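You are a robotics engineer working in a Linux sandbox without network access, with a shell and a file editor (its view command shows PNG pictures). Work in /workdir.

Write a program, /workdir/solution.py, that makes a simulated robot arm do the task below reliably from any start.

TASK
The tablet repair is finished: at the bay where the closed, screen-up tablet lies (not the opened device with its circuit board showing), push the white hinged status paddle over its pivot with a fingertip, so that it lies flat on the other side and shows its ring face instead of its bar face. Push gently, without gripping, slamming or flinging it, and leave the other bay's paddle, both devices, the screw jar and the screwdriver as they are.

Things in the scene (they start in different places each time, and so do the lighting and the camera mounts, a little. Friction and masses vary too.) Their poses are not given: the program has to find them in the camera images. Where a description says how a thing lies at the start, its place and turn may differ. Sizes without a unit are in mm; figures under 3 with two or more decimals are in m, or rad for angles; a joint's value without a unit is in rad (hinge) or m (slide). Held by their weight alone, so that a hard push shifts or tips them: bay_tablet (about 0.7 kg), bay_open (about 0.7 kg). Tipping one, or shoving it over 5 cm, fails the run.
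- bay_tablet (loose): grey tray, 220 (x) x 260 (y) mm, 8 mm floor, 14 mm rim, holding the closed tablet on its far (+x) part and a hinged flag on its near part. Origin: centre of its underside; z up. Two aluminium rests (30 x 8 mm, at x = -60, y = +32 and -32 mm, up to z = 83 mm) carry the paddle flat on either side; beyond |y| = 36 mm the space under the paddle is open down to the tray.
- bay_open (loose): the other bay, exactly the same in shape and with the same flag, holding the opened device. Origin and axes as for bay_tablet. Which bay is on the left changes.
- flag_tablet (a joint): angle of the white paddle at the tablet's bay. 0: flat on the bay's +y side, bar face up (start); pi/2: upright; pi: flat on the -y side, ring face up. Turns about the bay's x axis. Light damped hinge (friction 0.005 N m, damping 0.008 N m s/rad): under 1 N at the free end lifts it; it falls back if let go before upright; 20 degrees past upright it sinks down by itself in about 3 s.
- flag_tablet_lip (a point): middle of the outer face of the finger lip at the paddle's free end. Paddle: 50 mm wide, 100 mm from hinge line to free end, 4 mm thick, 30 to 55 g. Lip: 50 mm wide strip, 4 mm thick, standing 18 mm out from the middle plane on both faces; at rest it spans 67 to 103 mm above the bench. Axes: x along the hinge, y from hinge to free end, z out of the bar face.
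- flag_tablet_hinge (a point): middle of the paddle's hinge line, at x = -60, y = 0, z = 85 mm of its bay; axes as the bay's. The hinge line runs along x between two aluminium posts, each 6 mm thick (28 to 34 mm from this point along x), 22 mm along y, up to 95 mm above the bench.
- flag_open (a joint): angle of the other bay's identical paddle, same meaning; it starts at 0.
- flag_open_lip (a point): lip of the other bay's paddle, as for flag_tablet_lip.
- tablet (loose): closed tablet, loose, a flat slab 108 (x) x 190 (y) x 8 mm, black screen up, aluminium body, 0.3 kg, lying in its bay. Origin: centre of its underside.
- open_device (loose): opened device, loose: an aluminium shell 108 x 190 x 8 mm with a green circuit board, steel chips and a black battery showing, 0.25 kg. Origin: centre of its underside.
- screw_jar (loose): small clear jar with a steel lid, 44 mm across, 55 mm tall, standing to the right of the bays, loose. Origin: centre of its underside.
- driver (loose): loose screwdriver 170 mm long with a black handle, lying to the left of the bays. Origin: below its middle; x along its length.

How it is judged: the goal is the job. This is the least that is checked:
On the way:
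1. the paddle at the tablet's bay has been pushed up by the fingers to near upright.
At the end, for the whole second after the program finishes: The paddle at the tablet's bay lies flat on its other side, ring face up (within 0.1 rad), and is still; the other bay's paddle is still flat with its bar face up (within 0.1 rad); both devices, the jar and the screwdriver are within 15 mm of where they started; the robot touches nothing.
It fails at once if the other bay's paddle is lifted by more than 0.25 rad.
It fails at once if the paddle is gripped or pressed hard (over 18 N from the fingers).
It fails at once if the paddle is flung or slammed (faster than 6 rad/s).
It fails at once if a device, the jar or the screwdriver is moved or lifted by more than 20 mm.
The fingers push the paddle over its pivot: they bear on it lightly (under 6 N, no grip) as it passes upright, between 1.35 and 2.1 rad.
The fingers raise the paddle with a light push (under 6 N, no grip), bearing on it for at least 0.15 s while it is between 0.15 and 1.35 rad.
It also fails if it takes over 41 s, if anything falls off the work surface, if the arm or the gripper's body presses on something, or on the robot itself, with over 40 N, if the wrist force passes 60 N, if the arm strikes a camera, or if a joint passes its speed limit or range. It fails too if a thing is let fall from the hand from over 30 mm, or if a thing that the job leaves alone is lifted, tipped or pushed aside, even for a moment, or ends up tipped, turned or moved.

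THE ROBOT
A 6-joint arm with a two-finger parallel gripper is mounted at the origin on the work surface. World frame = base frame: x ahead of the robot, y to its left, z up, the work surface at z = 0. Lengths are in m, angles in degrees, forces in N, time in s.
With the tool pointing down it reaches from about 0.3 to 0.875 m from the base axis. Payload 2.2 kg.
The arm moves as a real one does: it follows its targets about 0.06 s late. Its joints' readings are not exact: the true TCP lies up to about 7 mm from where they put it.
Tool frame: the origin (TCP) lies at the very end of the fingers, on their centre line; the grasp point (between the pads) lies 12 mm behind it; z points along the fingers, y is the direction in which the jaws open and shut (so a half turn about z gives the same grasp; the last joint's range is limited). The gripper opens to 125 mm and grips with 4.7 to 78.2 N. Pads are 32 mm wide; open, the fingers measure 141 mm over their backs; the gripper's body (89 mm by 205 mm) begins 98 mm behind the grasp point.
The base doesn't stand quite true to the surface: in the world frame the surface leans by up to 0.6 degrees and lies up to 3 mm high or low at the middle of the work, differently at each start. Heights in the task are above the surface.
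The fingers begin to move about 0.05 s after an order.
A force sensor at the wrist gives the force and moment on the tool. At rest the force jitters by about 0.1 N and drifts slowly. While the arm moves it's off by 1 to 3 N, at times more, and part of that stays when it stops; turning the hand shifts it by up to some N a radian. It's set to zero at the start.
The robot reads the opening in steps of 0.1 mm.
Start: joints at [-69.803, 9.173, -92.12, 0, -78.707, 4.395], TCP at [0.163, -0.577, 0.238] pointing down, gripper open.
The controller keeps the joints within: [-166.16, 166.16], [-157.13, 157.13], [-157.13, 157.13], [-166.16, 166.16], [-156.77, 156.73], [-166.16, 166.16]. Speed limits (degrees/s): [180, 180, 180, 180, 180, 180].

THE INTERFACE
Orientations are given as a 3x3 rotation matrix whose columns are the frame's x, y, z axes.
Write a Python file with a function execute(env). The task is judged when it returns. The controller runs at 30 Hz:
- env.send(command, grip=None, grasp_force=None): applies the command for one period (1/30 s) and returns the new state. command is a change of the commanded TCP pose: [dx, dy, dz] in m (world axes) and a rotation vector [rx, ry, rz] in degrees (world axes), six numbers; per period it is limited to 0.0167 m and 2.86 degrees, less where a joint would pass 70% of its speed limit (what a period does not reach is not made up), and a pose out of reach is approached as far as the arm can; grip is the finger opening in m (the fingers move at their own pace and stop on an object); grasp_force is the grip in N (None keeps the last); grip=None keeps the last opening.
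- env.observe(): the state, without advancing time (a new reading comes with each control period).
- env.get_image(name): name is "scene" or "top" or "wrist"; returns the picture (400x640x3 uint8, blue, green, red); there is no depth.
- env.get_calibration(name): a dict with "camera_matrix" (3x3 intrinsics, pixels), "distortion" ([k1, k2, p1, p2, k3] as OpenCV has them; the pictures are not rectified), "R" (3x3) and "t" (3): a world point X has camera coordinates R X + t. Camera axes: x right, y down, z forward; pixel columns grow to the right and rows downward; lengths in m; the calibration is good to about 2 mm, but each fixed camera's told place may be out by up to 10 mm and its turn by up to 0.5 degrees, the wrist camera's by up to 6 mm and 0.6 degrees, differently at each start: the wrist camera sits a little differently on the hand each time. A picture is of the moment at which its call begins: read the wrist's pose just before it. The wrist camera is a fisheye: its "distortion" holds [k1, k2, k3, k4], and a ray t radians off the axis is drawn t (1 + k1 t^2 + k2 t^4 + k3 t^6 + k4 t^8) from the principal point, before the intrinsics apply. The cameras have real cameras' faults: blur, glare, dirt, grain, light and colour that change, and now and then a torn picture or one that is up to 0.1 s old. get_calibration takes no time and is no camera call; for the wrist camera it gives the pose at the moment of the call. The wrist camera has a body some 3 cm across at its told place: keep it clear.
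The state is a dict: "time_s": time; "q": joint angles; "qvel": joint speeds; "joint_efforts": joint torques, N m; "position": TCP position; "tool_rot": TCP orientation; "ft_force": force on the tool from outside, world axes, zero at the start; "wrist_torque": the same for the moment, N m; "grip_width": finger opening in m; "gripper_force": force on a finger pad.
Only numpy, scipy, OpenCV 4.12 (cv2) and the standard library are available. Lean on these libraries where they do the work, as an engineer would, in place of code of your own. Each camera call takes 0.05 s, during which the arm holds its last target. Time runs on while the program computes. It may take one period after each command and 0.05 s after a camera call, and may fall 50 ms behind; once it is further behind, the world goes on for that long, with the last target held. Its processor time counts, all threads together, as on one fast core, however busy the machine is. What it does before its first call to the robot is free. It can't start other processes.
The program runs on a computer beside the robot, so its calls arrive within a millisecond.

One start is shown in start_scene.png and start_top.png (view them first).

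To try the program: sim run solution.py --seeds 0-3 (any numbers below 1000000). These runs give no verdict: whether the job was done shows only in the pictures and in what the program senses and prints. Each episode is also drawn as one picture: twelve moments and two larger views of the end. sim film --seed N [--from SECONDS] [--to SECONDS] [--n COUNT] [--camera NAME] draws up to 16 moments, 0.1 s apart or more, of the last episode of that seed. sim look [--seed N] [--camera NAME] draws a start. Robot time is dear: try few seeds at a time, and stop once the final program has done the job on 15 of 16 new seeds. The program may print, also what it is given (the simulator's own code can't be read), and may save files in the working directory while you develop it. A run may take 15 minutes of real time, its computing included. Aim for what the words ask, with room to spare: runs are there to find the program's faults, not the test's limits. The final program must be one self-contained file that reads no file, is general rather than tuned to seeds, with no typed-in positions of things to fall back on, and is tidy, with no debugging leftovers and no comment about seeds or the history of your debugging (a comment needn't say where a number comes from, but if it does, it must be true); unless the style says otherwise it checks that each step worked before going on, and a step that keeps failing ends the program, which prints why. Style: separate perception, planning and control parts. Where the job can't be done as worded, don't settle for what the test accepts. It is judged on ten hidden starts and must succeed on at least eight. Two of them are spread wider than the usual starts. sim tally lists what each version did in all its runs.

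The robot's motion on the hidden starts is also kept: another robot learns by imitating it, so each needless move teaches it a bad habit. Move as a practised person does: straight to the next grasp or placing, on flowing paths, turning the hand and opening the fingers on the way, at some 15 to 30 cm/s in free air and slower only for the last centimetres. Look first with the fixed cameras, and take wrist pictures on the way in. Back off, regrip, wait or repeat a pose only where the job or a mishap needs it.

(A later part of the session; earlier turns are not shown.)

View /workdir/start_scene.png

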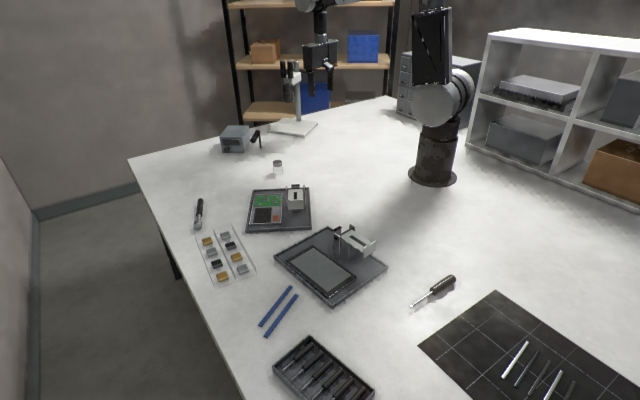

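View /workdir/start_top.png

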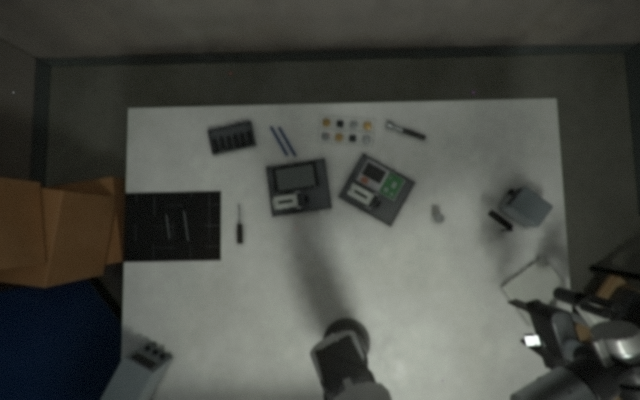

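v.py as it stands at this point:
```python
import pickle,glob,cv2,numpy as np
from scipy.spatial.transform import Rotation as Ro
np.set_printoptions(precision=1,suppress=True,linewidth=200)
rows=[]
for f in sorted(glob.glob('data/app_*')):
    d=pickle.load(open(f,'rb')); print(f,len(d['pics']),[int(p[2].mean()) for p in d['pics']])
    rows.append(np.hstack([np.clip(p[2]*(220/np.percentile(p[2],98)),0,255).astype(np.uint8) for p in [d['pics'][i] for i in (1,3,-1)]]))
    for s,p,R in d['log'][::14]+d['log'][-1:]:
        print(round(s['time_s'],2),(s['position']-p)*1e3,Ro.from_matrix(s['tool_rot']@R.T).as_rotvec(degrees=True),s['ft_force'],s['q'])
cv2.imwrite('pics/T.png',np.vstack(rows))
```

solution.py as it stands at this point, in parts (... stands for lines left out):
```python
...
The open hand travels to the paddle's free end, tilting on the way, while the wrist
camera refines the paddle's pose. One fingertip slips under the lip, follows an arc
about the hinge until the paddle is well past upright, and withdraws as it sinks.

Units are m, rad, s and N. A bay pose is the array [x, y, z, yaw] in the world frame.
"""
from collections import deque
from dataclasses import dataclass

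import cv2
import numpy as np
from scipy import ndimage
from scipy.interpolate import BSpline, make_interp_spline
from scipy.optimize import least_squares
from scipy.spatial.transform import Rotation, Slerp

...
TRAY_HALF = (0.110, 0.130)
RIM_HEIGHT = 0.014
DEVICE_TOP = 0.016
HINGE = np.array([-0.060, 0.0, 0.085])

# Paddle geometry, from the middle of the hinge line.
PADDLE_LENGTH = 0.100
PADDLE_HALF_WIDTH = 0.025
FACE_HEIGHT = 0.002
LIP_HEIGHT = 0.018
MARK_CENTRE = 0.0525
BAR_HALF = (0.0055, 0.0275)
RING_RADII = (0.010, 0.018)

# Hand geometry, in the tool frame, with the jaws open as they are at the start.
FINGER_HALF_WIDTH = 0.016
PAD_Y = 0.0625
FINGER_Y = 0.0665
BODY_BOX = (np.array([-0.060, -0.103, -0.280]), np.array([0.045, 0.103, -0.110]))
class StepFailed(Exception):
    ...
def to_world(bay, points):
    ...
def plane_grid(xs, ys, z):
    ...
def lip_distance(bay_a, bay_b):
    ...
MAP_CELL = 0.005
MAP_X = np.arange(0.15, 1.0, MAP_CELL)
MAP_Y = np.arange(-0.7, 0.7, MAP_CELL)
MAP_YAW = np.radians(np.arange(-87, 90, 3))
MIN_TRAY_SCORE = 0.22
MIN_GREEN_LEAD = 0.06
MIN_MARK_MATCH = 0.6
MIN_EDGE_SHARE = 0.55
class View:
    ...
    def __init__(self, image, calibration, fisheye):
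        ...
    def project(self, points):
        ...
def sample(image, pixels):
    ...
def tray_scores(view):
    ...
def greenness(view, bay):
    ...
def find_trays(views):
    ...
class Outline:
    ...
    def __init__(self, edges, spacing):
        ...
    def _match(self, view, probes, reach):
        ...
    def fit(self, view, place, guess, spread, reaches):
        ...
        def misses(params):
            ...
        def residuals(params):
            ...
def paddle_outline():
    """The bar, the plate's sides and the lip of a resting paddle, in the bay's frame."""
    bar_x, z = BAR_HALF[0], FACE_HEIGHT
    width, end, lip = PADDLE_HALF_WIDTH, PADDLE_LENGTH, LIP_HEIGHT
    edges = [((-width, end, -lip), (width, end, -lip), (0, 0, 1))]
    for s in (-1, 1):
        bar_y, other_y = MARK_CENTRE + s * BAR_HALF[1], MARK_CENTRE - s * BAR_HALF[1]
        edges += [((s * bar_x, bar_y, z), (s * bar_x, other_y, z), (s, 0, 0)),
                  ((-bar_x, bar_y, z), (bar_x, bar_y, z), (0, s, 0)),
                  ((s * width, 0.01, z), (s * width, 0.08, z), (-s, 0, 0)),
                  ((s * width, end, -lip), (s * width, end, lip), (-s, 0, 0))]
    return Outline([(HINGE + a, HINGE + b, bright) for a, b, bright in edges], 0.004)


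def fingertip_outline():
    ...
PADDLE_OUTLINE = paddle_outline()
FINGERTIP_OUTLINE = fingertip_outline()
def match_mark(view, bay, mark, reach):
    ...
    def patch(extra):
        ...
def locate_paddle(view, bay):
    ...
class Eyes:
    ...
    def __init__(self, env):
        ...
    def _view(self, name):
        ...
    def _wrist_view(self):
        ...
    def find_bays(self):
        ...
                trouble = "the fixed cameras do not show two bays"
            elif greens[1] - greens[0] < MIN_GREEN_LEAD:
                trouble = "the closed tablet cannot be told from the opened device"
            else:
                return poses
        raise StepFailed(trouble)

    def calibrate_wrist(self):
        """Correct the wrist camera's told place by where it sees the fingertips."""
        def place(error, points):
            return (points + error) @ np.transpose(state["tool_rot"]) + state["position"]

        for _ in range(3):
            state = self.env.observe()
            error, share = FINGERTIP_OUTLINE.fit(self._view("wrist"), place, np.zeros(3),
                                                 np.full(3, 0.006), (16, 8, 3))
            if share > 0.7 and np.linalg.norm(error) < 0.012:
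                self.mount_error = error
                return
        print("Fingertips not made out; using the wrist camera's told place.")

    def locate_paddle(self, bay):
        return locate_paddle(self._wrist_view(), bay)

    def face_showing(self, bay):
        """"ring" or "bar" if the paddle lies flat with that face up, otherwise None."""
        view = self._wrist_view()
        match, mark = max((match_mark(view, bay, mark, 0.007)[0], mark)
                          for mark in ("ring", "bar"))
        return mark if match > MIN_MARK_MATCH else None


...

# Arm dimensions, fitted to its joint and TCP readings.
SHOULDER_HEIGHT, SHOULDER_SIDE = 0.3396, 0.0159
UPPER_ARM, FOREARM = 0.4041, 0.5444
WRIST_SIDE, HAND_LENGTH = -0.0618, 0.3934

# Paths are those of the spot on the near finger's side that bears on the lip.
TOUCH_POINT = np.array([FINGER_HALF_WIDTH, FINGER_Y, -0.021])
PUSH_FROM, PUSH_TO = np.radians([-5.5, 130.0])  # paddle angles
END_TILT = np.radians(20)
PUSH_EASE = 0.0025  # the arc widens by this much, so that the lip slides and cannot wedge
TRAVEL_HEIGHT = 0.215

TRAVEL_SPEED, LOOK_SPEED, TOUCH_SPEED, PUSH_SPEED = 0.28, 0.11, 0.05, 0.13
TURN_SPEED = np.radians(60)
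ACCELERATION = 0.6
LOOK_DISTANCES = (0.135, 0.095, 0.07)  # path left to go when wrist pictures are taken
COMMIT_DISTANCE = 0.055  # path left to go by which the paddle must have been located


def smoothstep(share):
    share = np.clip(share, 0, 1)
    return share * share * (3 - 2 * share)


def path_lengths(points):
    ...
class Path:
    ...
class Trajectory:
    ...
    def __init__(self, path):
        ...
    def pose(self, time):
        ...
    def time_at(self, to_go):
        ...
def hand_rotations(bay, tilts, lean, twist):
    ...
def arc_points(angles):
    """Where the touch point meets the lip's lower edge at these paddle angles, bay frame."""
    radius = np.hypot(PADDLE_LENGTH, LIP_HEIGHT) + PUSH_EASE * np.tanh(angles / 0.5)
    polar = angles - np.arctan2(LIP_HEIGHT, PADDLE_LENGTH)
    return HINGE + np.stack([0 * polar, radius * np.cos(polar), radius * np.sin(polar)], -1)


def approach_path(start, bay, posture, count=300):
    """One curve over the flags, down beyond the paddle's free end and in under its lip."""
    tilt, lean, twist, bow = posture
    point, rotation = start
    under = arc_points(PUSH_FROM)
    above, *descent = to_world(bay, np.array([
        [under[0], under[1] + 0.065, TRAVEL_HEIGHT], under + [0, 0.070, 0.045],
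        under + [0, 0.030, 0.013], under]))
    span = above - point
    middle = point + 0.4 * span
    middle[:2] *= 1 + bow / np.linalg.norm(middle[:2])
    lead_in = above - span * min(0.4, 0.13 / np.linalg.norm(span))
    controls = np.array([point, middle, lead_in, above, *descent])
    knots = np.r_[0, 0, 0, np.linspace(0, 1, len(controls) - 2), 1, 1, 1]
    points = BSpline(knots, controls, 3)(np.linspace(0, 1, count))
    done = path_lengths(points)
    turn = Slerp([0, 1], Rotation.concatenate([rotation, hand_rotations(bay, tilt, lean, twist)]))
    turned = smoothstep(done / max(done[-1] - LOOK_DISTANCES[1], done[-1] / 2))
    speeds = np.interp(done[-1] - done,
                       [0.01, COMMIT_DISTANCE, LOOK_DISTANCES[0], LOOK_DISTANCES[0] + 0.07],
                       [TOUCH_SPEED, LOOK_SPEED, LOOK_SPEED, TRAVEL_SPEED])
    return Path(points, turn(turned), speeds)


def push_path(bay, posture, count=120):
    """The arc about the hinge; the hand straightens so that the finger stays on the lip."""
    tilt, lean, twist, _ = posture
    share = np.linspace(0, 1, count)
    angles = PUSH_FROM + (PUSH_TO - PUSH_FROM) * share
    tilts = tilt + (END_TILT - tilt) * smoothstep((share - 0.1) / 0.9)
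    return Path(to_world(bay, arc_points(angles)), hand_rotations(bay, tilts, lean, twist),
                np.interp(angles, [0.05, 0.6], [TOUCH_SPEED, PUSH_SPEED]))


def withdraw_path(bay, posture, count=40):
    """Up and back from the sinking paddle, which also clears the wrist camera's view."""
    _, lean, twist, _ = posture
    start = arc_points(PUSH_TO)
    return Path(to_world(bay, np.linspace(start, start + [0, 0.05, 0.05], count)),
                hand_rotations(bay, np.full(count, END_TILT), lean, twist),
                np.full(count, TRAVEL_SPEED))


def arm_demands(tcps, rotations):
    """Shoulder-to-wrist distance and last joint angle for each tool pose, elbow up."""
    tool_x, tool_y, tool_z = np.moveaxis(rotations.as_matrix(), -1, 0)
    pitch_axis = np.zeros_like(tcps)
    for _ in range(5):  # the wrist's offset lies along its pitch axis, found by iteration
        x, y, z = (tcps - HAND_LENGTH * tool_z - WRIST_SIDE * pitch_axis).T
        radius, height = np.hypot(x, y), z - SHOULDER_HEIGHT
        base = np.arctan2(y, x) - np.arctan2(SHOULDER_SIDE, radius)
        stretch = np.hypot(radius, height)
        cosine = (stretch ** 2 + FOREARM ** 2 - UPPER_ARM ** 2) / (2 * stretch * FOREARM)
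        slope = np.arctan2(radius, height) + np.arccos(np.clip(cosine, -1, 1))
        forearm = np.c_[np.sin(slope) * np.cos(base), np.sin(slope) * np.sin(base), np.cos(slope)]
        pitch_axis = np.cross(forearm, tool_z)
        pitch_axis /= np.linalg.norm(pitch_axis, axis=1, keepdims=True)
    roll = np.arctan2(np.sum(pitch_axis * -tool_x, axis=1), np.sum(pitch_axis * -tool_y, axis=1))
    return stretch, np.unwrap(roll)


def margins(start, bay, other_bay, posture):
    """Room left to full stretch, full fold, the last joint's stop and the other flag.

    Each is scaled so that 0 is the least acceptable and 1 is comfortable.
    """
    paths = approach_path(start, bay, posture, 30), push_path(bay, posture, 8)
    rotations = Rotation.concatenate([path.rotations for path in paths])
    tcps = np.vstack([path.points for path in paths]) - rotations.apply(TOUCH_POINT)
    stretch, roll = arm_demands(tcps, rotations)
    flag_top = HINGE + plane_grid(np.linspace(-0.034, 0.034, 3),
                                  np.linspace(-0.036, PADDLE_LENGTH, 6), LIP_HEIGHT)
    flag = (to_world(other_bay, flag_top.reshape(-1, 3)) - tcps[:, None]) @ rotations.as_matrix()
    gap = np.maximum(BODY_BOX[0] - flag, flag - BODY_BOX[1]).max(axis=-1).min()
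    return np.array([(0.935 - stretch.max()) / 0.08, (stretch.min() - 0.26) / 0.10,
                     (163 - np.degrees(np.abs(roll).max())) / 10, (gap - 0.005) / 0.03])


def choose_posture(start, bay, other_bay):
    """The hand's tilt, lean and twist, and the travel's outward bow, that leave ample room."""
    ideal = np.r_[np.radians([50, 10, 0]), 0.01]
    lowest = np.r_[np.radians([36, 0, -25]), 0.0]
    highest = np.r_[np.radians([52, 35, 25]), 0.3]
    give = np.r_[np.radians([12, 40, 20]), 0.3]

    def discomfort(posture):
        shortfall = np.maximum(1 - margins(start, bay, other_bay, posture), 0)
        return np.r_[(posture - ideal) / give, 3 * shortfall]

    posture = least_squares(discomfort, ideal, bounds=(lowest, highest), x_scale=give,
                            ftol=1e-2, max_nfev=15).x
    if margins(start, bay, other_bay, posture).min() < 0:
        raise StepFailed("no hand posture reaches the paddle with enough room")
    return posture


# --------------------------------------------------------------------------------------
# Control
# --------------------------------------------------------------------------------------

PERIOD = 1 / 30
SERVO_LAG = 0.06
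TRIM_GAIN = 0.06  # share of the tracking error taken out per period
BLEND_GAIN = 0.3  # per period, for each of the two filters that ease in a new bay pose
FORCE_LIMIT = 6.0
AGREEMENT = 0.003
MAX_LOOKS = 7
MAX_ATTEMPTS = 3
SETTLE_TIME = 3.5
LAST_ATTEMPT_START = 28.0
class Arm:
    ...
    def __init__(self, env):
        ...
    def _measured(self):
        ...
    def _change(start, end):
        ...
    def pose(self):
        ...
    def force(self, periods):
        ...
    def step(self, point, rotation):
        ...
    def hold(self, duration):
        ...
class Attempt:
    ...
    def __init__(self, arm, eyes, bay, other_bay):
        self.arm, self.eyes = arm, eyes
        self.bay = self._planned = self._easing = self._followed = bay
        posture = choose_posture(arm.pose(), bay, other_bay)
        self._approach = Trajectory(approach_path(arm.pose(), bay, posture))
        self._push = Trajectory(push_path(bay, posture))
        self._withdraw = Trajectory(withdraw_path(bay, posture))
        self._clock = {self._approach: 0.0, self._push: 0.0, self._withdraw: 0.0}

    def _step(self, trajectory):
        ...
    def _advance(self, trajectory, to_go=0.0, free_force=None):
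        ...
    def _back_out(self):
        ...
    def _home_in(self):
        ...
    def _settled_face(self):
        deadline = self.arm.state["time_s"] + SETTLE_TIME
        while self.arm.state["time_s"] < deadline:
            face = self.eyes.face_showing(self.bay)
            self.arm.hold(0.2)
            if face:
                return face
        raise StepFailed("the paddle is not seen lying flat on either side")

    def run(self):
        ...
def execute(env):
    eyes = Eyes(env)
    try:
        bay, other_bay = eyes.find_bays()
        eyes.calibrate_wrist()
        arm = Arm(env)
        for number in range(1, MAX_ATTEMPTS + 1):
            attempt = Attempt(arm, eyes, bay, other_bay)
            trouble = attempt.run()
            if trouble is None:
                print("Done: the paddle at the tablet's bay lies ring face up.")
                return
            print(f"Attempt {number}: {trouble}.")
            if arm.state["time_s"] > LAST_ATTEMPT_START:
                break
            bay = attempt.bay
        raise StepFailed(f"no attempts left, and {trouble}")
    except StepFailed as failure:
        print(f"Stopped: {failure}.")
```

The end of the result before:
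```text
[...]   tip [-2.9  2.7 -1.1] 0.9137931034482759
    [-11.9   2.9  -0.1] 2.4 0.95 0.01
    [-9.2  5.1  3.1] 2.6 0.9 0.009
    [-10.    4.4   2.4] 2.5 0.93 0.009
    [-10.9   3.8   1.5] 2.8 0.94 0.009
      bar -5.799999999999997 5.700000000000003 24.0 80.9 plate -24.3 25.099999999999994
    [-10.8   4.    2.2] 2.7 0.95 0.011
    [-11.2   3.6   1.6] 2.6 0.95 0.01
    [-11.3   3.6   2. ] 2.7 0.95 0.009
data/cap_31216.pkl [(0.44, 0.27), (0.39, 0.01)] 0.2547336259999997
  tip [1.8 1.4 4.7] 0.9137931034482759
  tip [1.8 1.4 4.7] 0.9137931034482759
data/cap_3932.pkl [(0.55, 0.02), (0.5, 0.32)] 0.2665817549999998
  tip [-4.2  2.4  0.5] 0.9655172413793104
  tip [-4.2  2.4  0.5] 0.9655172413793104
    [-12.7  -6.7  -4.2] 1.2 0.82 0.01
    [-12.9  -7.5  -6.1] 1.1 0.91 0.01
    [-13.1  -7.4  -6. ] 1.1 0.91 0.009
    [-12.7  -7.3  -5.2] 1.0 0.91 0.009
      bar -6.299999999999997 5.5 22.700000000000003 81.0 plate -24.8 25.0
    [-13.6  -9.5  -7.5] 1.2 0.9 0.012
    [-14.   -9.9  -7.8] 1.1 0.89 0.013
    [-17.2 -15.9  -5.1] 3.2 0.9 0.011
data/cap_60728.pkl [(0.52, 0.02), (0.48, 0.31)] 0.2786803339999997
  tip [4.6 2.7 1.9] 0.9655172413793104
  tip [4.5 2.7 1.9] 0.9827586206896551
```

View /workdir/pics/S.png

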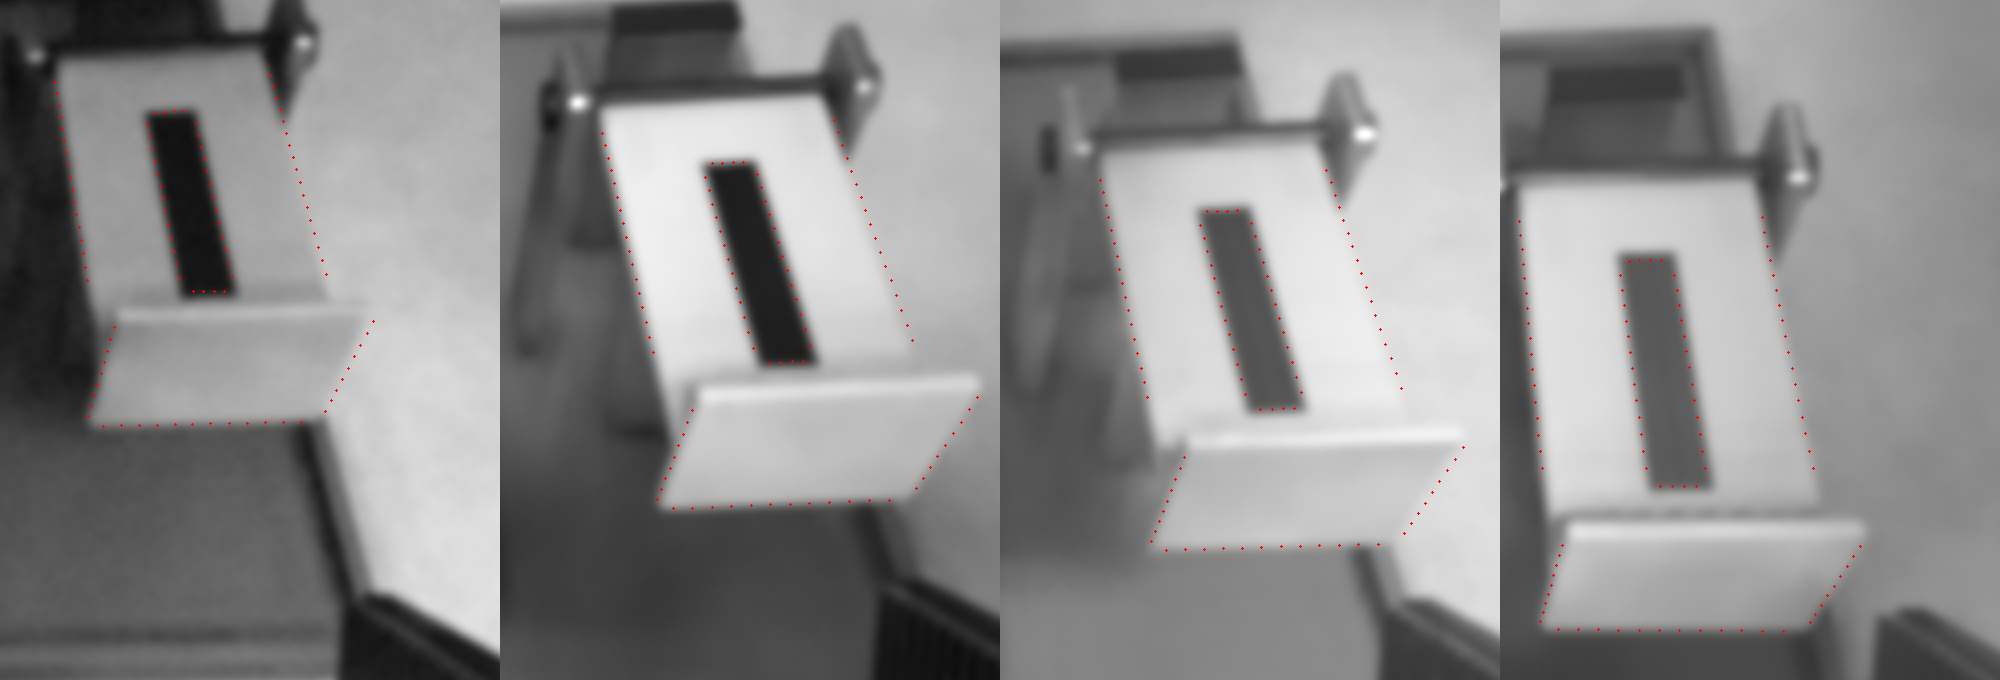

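```bash
cd /workdir; cat > t2.py <<'E'
import pickle,glob,time,solution as S
from solution import *
np.set_printoptions(precision=1,suppress=True,linewidth=200)
def model(bw,b0,b1,h):
    w,z=.025,.002
    E=[((-w,.1,-.018),(w,.1,-.018),(0,0,1)),((-w,h,z),(w,h,z),(0,1,0)),((-bw,b0,z),(bw,b0,z),(0,-1,0)),((-bw,b1,z),(bw,b1,z),(0,1,0))]
    for s in(-1,1): E+=[((s*bw,.028,z),(s*bw,.078,z),(s,0,0)),((s*w,.01,z),(s*w,.08,z),(-s,0,0)),((s*w,.1,-.018),(s*w,.1,.018),(-s,0,0))]
    return Outline([(HINGE+a,HINGE+b,c) for a,b,c in E],.004)
for f in sorted(glob.glob('data/app_*')):
    d=pickle.load(open(f.replace('app','cap'),'rb')); s=d['state'];a=pickle.load(open(f,'rb'))
    e,sh=FINGERTIP_OUTLINE.fit(View(d['wrist'][1][0],d['wrist'][0],True),lambda e,p:(p+e)@s['tool_rot'].T+s['position'],np.zeros(3),np.full(3,.006),(16,8,3))
    V=[]
    for st,cal,im in a['pics'][2:5]:
        v=View(im,cal,True); v.shift+=v.rot@st['tool_rot']@e; V.append(v)
    x=np.r_[locate_paddle(V[0],a['bay']),.006,.024,.081,.004]
    for r in(5,3,3):
        M=[model(*x[4:])._match(v,to_world(x[:4],model(*x[4:]).probes),r) for v in V]
        x=least_squares(lambda x:np.concatenate([w*np.sum((v.project(to_world(x[:4],model(*x[4:]).points))-F)*n,1) for v,(F,n,w) in zip(V,M)]),x,loss='cauchy',f_scale=.6,x_scale=.001).x
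    print(x*1e3)
E
python3 t2.py
cat > t3.py <<'E'
import pickle,glob,time
from solution import *
np.set_printoptions(precision=2,suppress=True,linewidth=200)
S=[s for f in glob.glob('data/app_*')[:1] for s,_,_ in pickle.load(open(f,'rb'))['log']][::20]
st,ro=arm_demands(np.array([s['position'] for s in S]),Rotation.from_matrix([s['tool_rot'] for s in S])); print(st,np.degrees(ro),np.array([s['q'][[2,5]] for s in S]).T)
s=S[0];R=Rotation.from_matrix(s['tool_rot']);start=(s['position']+R.apply(TOUCH_POINT),R)
for x in(.43,.56,.70):
  for y in(-.35,-.07,.15,.35):
    for yaw in(-.8,0,.8):
      b=np.array([x,y,0,yaw]);o=np.array([.55,y-np.sign(y)*.34,0,0]);t=time.process_time()
      try: p=choose_posture(start,b,o)
      except StepFailed: print(b,'FAIL');continue
      A=approach_path(start,b,p);T=[Trajectory(k) for k in(A,push_path(b,p),withdraw_path(b,p))];t=time.process_time()-t
      tcp=A.points-A.rotations.apply(TOUCH_POINT)
      F=np.array([[i,j,k] for i in(-.016,0,.016) for j in(-.0665,.0665) for k in np.linspace(0,-.1,11)])
      W=tcp[:,None]+F@A.rotations.as_matrix().transpose(0,2,1);togo=path_lengths(A.points);togo=togo[-1]-togo;g=[]
      for bb,m in((b,togo>.135),(b,togo>.055),(b,togo>.02),(o,togo>-1)):
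        L=(W[m]-bb[:3])@Rotation.from_euler('z',bb[3]).as_matrix()-HINGE
        g.append(np.linalg.norm(np.maximum(np.maximum([-.034,-.036,-.018]-L,L-[.034,.1,.018]),0),axis=-1).min())
      print(b,np.degrees(p[:3]).round(),p[3:],margins(start,b,o,p),np.array([k.duration for k in T]),(np.array(g)*1e3).round(),round(t,2))
E
python3 t3.py
```

```text
[524.1 -85.2  -0.9 458.6   5.8  24.3  81.6   4.7]
[ 636.7 -227.8   -6.9 -277.9    5.6   24.    80.7    4.5]
[ 544.1  235.2    1.4 -110.1    5.7   23.9   81.     4.5]
[ 631.8  159.4   -6.1 -273.6    5.9   22.3   80.6    2.3]
[0.66 0.58 0.45 0.42 0.53 0.71 0.91 0.91 0.88 0.88] [  4.39  14.85  46.88  95.55 129.46 143.47 143.74 144.39 146.6  146.9 ] [[ -92.72 -106.88 -125.65 -130.46 -114.44  -84.2   -32.62  -31.22  -43.3   -44.98]
 [   4.39   14.85   46.88   95.55  129.47  143.47  143.75  144.4   146.61  146.91]]
[ 0.43 -0.35  0.   -0.8 ] [50.  7.  0.] [0.01] [2.8  2.71 1.28 1.  ] [4.1  2.46 0.69] [65. 27. 11. 99.] 0.04
[ 0.43 -0.35  0.    0.  ] [46.  5.  6.] [0.02] [3.41 0.99 1.42 0.97] [3.82 2.46 0.69] [65. 27. 11. 88.] 0.03
[ 0.43 -0.35  0.    0.8 ] [36. 35. 21.] [0.01] [ 3.41  0.42 10.37  5.92] [3.36 2.46 0.69] [ 70.  32.  13. 181.] 0.04
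[ 0.43 -0.07  0.   -0.8 ] [50.  1. -8.] [0.01] [1.8  2.3  0.98 1.19] [4.9  2.46 0.69] [ 65.  27.  11. 102.] 0.04
[ 0.43 -0.07  0.    0.  ] [45.  2.  3.] [0.01] [3.41 1.   0.99 0.96] [4.71 2.46 0.69] [65. 28. 12. 87.] 0.03
[ 0.43 -0.07  0.    0.8 ] FAIL
[ 0.43  0.15  0.   -0.8 ] [ 43.   9. -19.] [0.01] [0.88 1.9  0.93 5.24] [5.61 2.46 0.69] [65. 28. 12. 78.] 0.04
[0.43 0.15 0.   0.  ] [50.  2. -3.] [0.04] [2.62 0.99 0.99 5.98] [5.46 2.46 0.69] [ 65.  27.  11. 114.] 0.04
[0.43 0.15 0.   0.8 ] [36.  0.  4.] [0.19] [3.41 0.37 2.24 6.6 ] [5.13 2.46 0.69] [ 66.  30.  13. 139.] 0.04
[ 0.43  0.35  0.   -0.8 ] FAIL
[0.43 0.35 0.   0.  ] [48. 17. -6.] [0.08] [0.97 0.98 0.98 5.45] [6.17 2.46 0.69] [ 65.  28.  11. 105.] 0.02
[0.43 0.35 0.   0.8 ] [44.  0.  0.] [0.3] [3.41 0.8  2.08 5.51] [5.95 2.46 0.69] [ 66.  28.  12. 111.] 0.04
[ 0.56 -0.35  0.   -0.8 ] [50. 10.  0.] [0.01] [1.27 3.1  1.83 3.56] [4.45 2.46 0.69] [ 65.  27.  11. 169.] 0.01
[ 0.56 -0.35  0.    0.  ] [43.  9.  0.] [0.01] [3.41 1.74 2.51 0.91] [4.1  2.46 0.69] [65. 28. 12. 83.] 0.06
[ 0.56 -0.35  0.    0.8 ] [36. 35. 10.] [0.01] [3.41 0.74 9.81 2.89] [3.62 2.46 0.69] [ 71.  32.  13. 130.] 0.04
[ 0.56 -0.07  0.   -0.8 ] [49. 19. -6.] [0.01] [0.97 2.37 0.98 3.21] [5.16 2.46 0.69] [ 65.  28.  11. 154.] 0.02
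[ 0.56 -0.07  0.    0.  ] [43.  9.  0.] [0.01] [3.41 1.45 1.64 0.91] [4.91 2.46 0.69] [65. 28. 12. 83.] 0.06
[ 0.56 -0.07  0.    0.8 ] [36.  0.  8.] [0.11] [3.41 0.59 3.83 1.32] [4.51 2.46 0.69] [ 67.  30.  13. 118.] 0.04
[ 0.56  0.15  0.   -0.8 ] [ 36.  29. -25.] [0.01] [0.36 1.97 0.75 6.  ] [5.82 2.46 0.69] [67. 32. 13. 98.] 0.04
[0.56 0.15 0.   0.  ] [50. 10.  0.] [0.01] [2.04 1.26 1.24 6.29] [5.62 2.46 0.69] [ 65.  27.  11. 103.] 0.01
[0.56 0.15 0.   0.8 ] [44.  0.  1.] [0.22] [3.41 0.84 2.51 5.53] [5.33 2.46 0.69] [ 66.  28.  12. 101.] 0.06
[ 0.56  0.35  0.   -0.8 ] FAIL
[0.56 0.35 0.   0.  ] [48. 29. -4.] [0.03] [0.96 0.99 0.99 5.93] [6.29 2.46 0.69] [ 67.  29.  11. 117.] 0.04
[0.56 0.35 0.   0.8 ] [48.  3.  0.] [0.15] [3.36 0.95 2.46 5.19] [5.92 2.46 0.69] [ 66.  27.  11. 101.] 0.04
[ 0.7  -0.35  0.   -0.8 ] [49. 32.  0.] [0.01] [0.98 3.1  1.29 4.97] [4.86 2.46 0.69] [ 68.  29.  11. 246.] 0.04
[ 0.7  -0.35  0.    0.  ] [50. 10.  0.] [0.01] [2.91 2.33 2.56 1.22] [4.48 2.46 0.69] [ 66.  27.  11. 127.] 0.01
[ 0.7  -0.35  0.    0.8 ] [45.  0.  3.] [0.01] [2.72 0.91 2.71 1.78] [4.   2.46 0.69] [ 68.  28.  11. 119.] 0.04
[ 0.7  -0.07  0.   -0.8 ] [ 36.  35. -13.] [0.01] [0.63 2.6  0.94 5.28] [5.49 2.46 0.69] [ 68.  32.  13. 240.] 0.04
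[ 0.7  -0.07  0.    0.  ] [50. 10.  0.] [0.01] [2.62 1.92 2.19 1.22] [5.19 2.46 0.69] [ 65.  27.  11. 127.] 0.01
[ 0.7  -0.07  0.    0.8 ] [47.  0.  1.] [0.07] [3.41 0.95 2.85 1.41] [4.74 2.46 0.69] [ 67.  27.  11. 113.] 0.05
[ 0.7   0.15  0.   -0.8 ] FAIL
[0.7  0.15 0.   0.  ] [50. 13.  0.] [0.01] [1.   1.7  2.11 5.73] [5.85 2.46 0.69] [ 65.  27.  11. 105.] 0.02
[0.7  0.15 0.   0.8 ] [49.  3.  0.] [0.06] [3.31 0.98 2.71 6.53] [5.4  2.46 0.69] [ 66.  27.  11. 106.] 0.04
[ 0.7   0.35  0.   -0.8 ] FAIL
[0.7  0.35 0.   0.  ] [40. 35. -1.] [0.01] [0.81 1.31 0.98 4.44] [6.48 2.46 0.69] [68. 32. 13. 93.] 0.04
[0.7  0.35 0.   0.8 ] [50.  6.  0.] [0.04] [2.53 0.99 2.99 5.9 ] [6.04 2.46 0.69] [66. 27. 11. 94.] 0.03
```

```bash
cd /workdir; mkdir -p looks; for s in $(seq 100 139); do p=$(sim look --seed $s --camera top | awk '{print $2}'); mv $p looks/top_$s.png; done; cat > t4.py <<'E'
import pickle,glob
from solution import *
np.set_printoptions(precision=2,suppress=True,linewidth=200)
cal=pickle.load(open('data/cap_31216.pkl','rb'))['top'][0];A=[]
for f in sorted(glob.glob('looks/top*')):
    t=sorted(find_trays([View(cv2.imread(f),cal,False)]),key=lambda t:-t[0][1]); r=np.concatenate([np.r_[p[:2],np.degrees(p[3]),s,g] for p,s,g in t]);A.append(r);print(f[-7:-4],r)
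print(np.min(A,0));print(np.max(A,0))
E
python3 t4.py
```

```text
100 [  0.63   0.15 -15.     0.61   0.02   0.58  -0.22  15.     0.57   0.26]
101 [ 0.68  0.2  15.    0.55  0.28  0.69 -0.2   0.    0.57  0.01]
102 [ 0.6   0.23 -6.    0.53  0.01  0.55 -0.21 12.    0.47  0.11]
103 [ 0.58  0.15  0.    0.33  0.3   0.57 -0.32  6.    0.55  0.01]
104 [ 0.57  0.24  0.    0.59  0.03  0.68 -0.08 21.    0.54  0.26]
105 [ 0.69  0.26  0.    0.45  0.01  0.59 -0.18 -3.    0.59  0.29]
106 [ 0.59  0.13 12.    0.64  0.32  0.59 -0.24 18.    0.69  0.05]
107 [  0.6    0.24  -6.     0.56   0.01   0.64  -0.27 -12.     0.56   0.29]
108 [ 0.65  0.16  3.    0.46  0.01  0.55 -0.25 -6.    0.45  0.19]
109 [  0.65   0.15  12.     0.56   0.21   0.64  -0.21 -18.     0.6    0.01]
110 [ 0.6   0.3  24.    0.41  0.22  0.49 -0.1  -3.    0.51  0.01]
111 [ 0.52  0.19 27.    0.69  0.06  0.57 -0.13  6.    0.68  0.32]
112 [  0.62   0.28 -12.     0.51   0.02   0.58  -0.3   -9.     0.57   0.36]
113 [ 0.51  0.24 18.    0.58  0.01  0.63 -0.05  9.    0.55  0.23]
114 [ 0.56  0.26 33.    0.49  0.29  0.55 -0.13  3.    0.66  0.03]
115 [ 0.54  0.32  0.    0.35  0.16  0.62 -0.29 15.    0.48  0.02]
116 [ 0.65  0.31 24.    0.33  0.01  0.65 -0.22 24.    0.34  0.09]
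117 [  0.59   0.25 -18.     0.61   0.04   0.58  -0.17 -12.     0.56   0.25]
118 [  0.65   0.3   39.     0.45   0.24   0.65  -0.13 -12.     0.56   0.01]
119 [ 0.6   0.24 -3.    0.59  0.01  0.55 -0.14 12.    0.39  0.21]
120 [  0.59   0.14  -9.     0.54   0.02   0.53  -0.25 -18.     0.51   0.22]
121 [ 0.51  0.16  9.    0.59  0.02  0.58 -0.21 -6.    0.64  0.47]
122 [  0.62   0.14  -6.     0.59   0.02   0.64  -0.22 -21.     0.67   0.34]
123 [  0.7    0.14   0.     0.43   0.14   0.5   -0.13 -24.     0.44   0.02]
124 [  0.69   0.15 -18.     0.45   0.24   0.65  -0.2   27.     0.48   0.01]
125 [  0.66   0.26 -15.     0.29   0.01   0.64  -0.08  39.     0.43   0.14]
126 [ 0.67  0.17 24.    0.57  0.01  0.59 -0.32 12.    0.53  0.25]
127 [  0.59   0.27  33.     0.56   0.02   0.61  -0.22 -12.     0.54   0.22]
128 [ 0.64  0.32 33.    0.51  0.29  0.55 -0.19 -6.    0.64  0.01]
129 [ 0.52  0.15 -9.    0.66  0.35  0.59 -0.29  3.    0.66  0.03]
130 [ 0.57  0.27 -6.    0.43  0.23  0.63 -0.13 15.    0.55  0.01]
131 [ 0.69  0.24  0.    0.61  0.01  0.69 -0.1  -9.    0.57  0.18]
132 [ 0.66  0.21  9.    0.43  0.22  0.57 -0.27 27.    0.59  0.01]
133 [  0.58   0.13 -18.     0.69   0.02   0.66  -0.24   3.     0.72   0.41]
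134 [ 0.58  0.18 18.    0.54  0.27  0.64 -0.14 27.    0.54  0.02]
135 [ 0.64  0.28 15.    0.53  0.01  0.56 -0.22 15.    0.57  0.32]
136 [ 0.6   0.2   6.    0.49  0.01  0.69 -0.12 -3.    0.34  0.24]
137 [ 0.61  0.19 24.    0.56  0.01  0.65 -0.21 18.    0.52  0.25]
138 [ 0.57  0.16  0.    0.55  0.01  0.6  -0.16  3.    0.59  0.24]
139 [  0.58   0.26 -33.     0.5    0.01   0.57  -0.26   0.     0.41   0.18]
[  0.51   0.13 -33.     0.29   0.01   0.49  -0.32 -24.     0.34   0.01]
[ 0.7   0.32 39.    0.69  0.35  0.69 -0.05 39.    0.72  0.47]
```

```bash
cd /workdir; python3 - <<'E'
s=open('solution.py').read()
def rep(a,b):
    global s
    assert s.count(a)==1,a
    s=s.replace(a,b)
rep("BAR_HALF = (0.0055, 0.0275)","BAR_HALF = (0.0058, 0.0285)")
rep("FACE_HEIGHT = 0.002\n","FACE_HEIGHT = 0.002\nFACE_START = 0.0045  # where the white face comes out from behind the dark hinge pin\n")
rep("    edges = [((-width, end, -lip), (width, end, -lip), (0, 0, 1))]","    edges = [((-width, end, -lip), (width, end, -lip), (0, 0, 1)),\n             ((-width, FACE_START, z), (width, FACE_START, z), (0, 1, 0))]")
rep("the plate's sides and","the plate's edges and")
rep("TOUCH_POINT = np.array([FINGER_HALF_WIDTH, FINGER_Y, -0.021])","OVERLAP = 0.021  # how far the fingertip reaches past the lip's edge\nTOUCH_POINT = np.array([FINGER_HALF_WIDTH, FINGER_Y, -OVERLAP])")
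rep('''def approach_path(''','''def extra_reach(rotations, lean):
    """The shift along the finger that gives a leaning finger its full overlap."""
    return rotations.apply([0, 0, OVERLAP * (1 / np.cos(lean) - 1)])


def approach_path(''')
rep('''    above, *descent = to_world(bay, np.array([
        [under[0], under[1] + 0.065, TRAVEL_HEIGHT], under + [0, 0.070, 0.045],
        under + [0, 0.030, 0.013], under]))
''','''    tilted = hand_rotations(bay, tilt, lean, twist)
    above, *descent = extra_reach(tilted, lean) + to_world(bay, np.array([
        [under[0], under[1] + 0.065, TRAVEL_HEIGHT], under + [0, 0.070, 0.045],
        under + [0, 0.030, 0.013], under]))
''')
rep("[rotation, hand_rotations(bay, tilt, lean, twist)]","[rotation, tilted]")
rep('''    return Path(to_world(bay, arc_points(angles)), hand_rotations(bay, tilts, lean, twist),
''','''    rotations = hand_rotations(bay, tilts, lean, twist)
    return Path(to_world(bay, arc_points(angles)) + extra_reach(rotations, lean), rotations,
''')
a=s.index("def withdraw_path");b=s.index("def arm_demands")
s=s[:a]+'''def withdraw_path(bay, push, count=40):
    """Up and back from the sinking paddle, which also clears the wrist camera's view."""
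    away = Rotation.from_euler("z", bay[3]).apply([0, 0.05, 0.05])
    return Path(np.linspace(push.points[-1], push.points[-1] + away, count),
                push.rotations[[-1] * count], np.full(count, TRAVEL_SPEED))


'''+s[b:]
rep('''        self._push = Trajectory(push_path(bay, posture))
        self._withdraw = Trajectory(withdraw_path(bay, posture))
''','''        push = push_path(bay, posture)
        self._push = Trajectory(push)
        self._withdraw = Trajectory(withdraw_path(bay, push))
''')
rep("Shoulder-to-wrist distance and last joint angle for each tool pose, elbow up.","Shoulder-to-wrist distance, wrist bend and last joint angle at each tool pose.")
rep("    return stretch, np.unwrap(roll)","    return stretch, np.arccos(np.sum(forearm * tool_z, axis=1)), np.unwrap(roll)")
a=s.index("def margins");b=s.index("# ----",a)
s=s[:a]+'''def margins(start, bay, other_bay, posture):
    """The room that a posture leaves, each scaled from 0 (barely enough) to 1 (ample)."""
    paths = approach_path(start, bay, posture, 30), push_path(bay, posture, 8)
    rotations = Rotation.concatenate([path.rotations for path in paths])
    axes = rotations.as_matrix()
    tcps = np.vstack([path.points for path in paths]) - rotations.apply(TOUCH_POINT)
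    stretch, bend, roll = arm_demands(tcps, rotations)
    flag = (to_world(other_bay, FLAG_TOP) - tcps[:, None]) @ axes
    flag_gap = np.maximum(BODY_BOX[0] - flag, flag - BODY_BOX[1]).max(axis=-1).min()
    device_gap = (tcps[:, 2:] + axes[:, 2] @ IDLE_CORNERS.T).min() - DEVICE_TOP
    value, least, ample = np.transpose([
        (stretch.max(), 0.935, 0.86),
        (stretch.min(), 0.25, 0.35),
        (np.degrees(bend.min()), 12, 35),
        (np.degrees(np.abs(roll).max()), 163, 153),
        (flag_gap, 0.005, 0.030),
        (device_gap, 0.005, 0.016)])
    return (value - least) / (ample - least)


def choose_posture(start, bay, other_bay):
    """The hand's tilt, lean and twist, and the travel's outward bow, that leave ample room."""
    ideal = np.r_[np.radians([50, 10, 0]), 0.01]
    lowest = np.r_[np.radians([34, -10, -30]), 0.0]
    highest = np.r_[np.radians([52, 50, 30]), 0.3]
    give = np.r_[np.radians([12, 40, 20]), 0.3]

    def discomfort(posture):
        shortfall = np.maximum(1 - margins(start, bay, other_bay, posture), 0)
        return np.r_[(posture - ideal) / give, 3 * shortfall + 6 * shortfall ** 3]

    for guess in (ideal, np.r_[np.radians([36, 0, 0]), 0.2]):
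        posture = least_squares(discomfort, guess, bounds=(lowest, highest), x_scale=give,
                                ftol=1e-2, max_nfev=25).x
        if margins(start, bay, other_bay, posture).min() >= 0:
            return posture
    raise StepFailed("no hand posture reaches the paddle with enough room")


'''+s[b:]
rep('''TRAVEL_HEIGHT = 0.215
''','''TRAVEL_HEIGHT = 0.215

# Points for clearance checks: over a resting flag; on the gripper's body and idle finger.
FLAG_TOP = HINGE + plane_grid(np.linspace(-0.034, 0.034, 3),
                              np.linspace(-0.036, PADDLE_LENGTH, 6), LIP_HEIGHT).reshape(-1, 3)
IDLE_CORNERS = np.array([*product(*zip(*BODY_BOX)),
                         (FINGER_HALF_WIDTH, -FINGER_Y, 0), (-FINGER_HALF_WIDTH, -FINGER_Y, 0)])
''')
rep("from dataclasses import dataclass\n","from dataclasses import dataclass\nfrom itertools import product\n")
open('solution.py','w').write(s)
E
sed -i 's/withdraw_path(b,p)/withdraw_path(b,push_path(b,p))/' t3.py; python3 t3.py | tail -36; python3 t1.py | grep '^    \['
cat > mkdev.sh <<'X'
cp solution.py dev.py; cat >> dev.py <<'E'

import pickle
_execute=execute
class Rec:
    def __init__(s,env): s.e=env; s.log=[]; s.pics=[]
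    def __getattr__(s,n): return getattr(s.e,n)
    def get_image(s,n):
        st=s.e.observe(); c=s.e.get_calibration(n); im=s.e.get_image(n); s.pics.append((n,st,c,im)); return im
def execute(env):
    np.set_printoptions(precision=3,suppress=True,linewidth=200)
    r=Rec(env); info={}
    def wrap(o,n,f):
        g=getattr(o,n)
        def h(*a,**k):
            v=g(*a,**k); f(v,*a); return v
        setattr(o,n,h)
    wrap(Eyes,'find_bays',lambda v,*a:(print('bays',*v),info.update(bays=v)))
    wrap(Eyes,'calibrate_wrist',lambda v,s:info.update(mount=s.mount_error))
    wrap(Eyes,'locate_paddle',lambda v,s,b:(print('look',v,None if v is None else round(lip_distance(v,b)*1e3,1)),info.update(bay=v)))
    wrap(Eyes,'face_showing',lambda v,*a:print('face',v,end='; '))
    wrap(Attempt,'_step',lambda v,s,t:r.log.append((list(s._clock).index(t),s.arm.state,s.arm._target[0],s.arm._target[1].as_matrix())))
    _execute(r)
    k=abs(hash(r.pics[0][2]['t'][0]))%100000; print('id',k)
    pickle.dump(dict(info,log=r.log,pics=r.pics),open(f'/workdir/data/run_{k}.pkl','wb'))
E
X
sh mkdev.sh; sim run dev.py --seeds 0-1
```

```text
    [ -0.8 -14.8  -4.3] 1.2 0.92 0.01
    [  0.3 -15.4  -3.9] 1.2 0.94 0.009
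    [  0.1 -13.7  -0.6] 1.0 0.94 0.008
    [  0.  -14.4  -1.4] 1.0 0.95 0.008
    [ -0.  -14.4  -1.4] 1.1 0.95 0.012
    [  0.  -14.   -0.9] 1.0 0.95 0.01
    [ -0.1 -14.2  -1.1] 1.2 0.95 0.009
    [  0.1 -13.9  -0.8] 0.9 0.95 0.009
    [-6.   5.1 -8.2] 2.9 0.88 0.01
    [-5.3  4.6 -8. ] 2.8 0.94 0.009
    [-5.2  5.2 -6.9] 2.8 0.94 0.01
    [-5.5  5.2 -6.9] 3.0 0.94 0.01
    [-5.8  5.1 -7. ] 3.0 0.94 0.035
    [-5.5  5.1 -6.8] 2.7 0.93 0.01
    [-5.8  5.  -7. ] 3.0 0.93 0.01
    [-12.2   2.5  -0.8] 2.4 0.95 0.009
    [-10.6   2.9  -0.3] 2.5 0.9 0.008
    [-10.2   4.    1.9] 2.5 0.94 0.009
    [-11.2   3.3   0.8] 2.7 0.95 0.009
    [-11.4   3.2   0.7] 2.5 0.95 0.01
    [-11.5   3.2   0.7] 2.5 0.96 0.01
    [-11.9   2.9   0.4] 2.6 0.96 0.009
    [-12.1  -6.   -2.2] 1.1 0.81 0.01
    [-12.3  -6.5  -3.9] 1.2 0.92 0.01
    [-12.1  -6.1  -2.6] 1.2 0.92 0.009
    [-12.1  -6.4  -3. ] 1.1 0.91 0.01
    [-12.8  -8.5  -4.8] 1.3 0.91 0.01
    [-13.3  -9.1  -5.4] 1.1 0.91 0.009
    [-16.7 -15.3  -3.5] 3.3 0.9 0.01
seed 0: ran (11.19 s, 0.29 s of it while the program computed)
  peaks (forces smoothed over 0.04 s; joint_speed as a share of its limit): {'wrist_N': 2.96, 'joint_speed': 0.43}
  printed:
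    bays [ 0.547  0.23   0.    -0.157] [ 0.597 -0.175  0.     0.439]
    look [ 0.542  0.232 -0.    -0.123] 8.6
    look [ 0.543  0.233 -0.    -0.122] 0.7
    face ring; Done: the paddle at the tablet's bay lies ring face up.
    id 24912
seed 1: ran (9.88 s, 0.28 s of it while the program computed)
  peaks (forces smoothed over 0.04 s; joint_speed as a share of its limit): {'wrist_N': 3.75, 'joint_speed': 0.46}
  printed:
    bays [ 0.523 -0.073  0.     0.439] [0.531 0.263 0.    0.281]
    look [ 0.523 -0.086 -0.002  0.46 ] 14.9
    look [ 0.524 -0.086 -0.002  0.459] 0.3
    face ring; Done: the paddle at the tablet's bay lies ring face up.
    id 13600
seed 0 drawn, picture: /workdir/pics/film_12_0.png
seed 1 drawn, picture: /workdir/pics/film_12_1.png
2 run
Traceback (most recent call last):
  File "/workdir/t3.py", line 5, in <module>
    st,ro=arm_demands(np.array([s['position'] for s in S]),Rotation.from_matrix([s['tool_rot'] for s in S])); print(st,np.degrees(ro),np.array([s['q'][[2,5]] for s in S]).T)
    ^^^^^
ValueError: too many values to unpack (expected 2)
```

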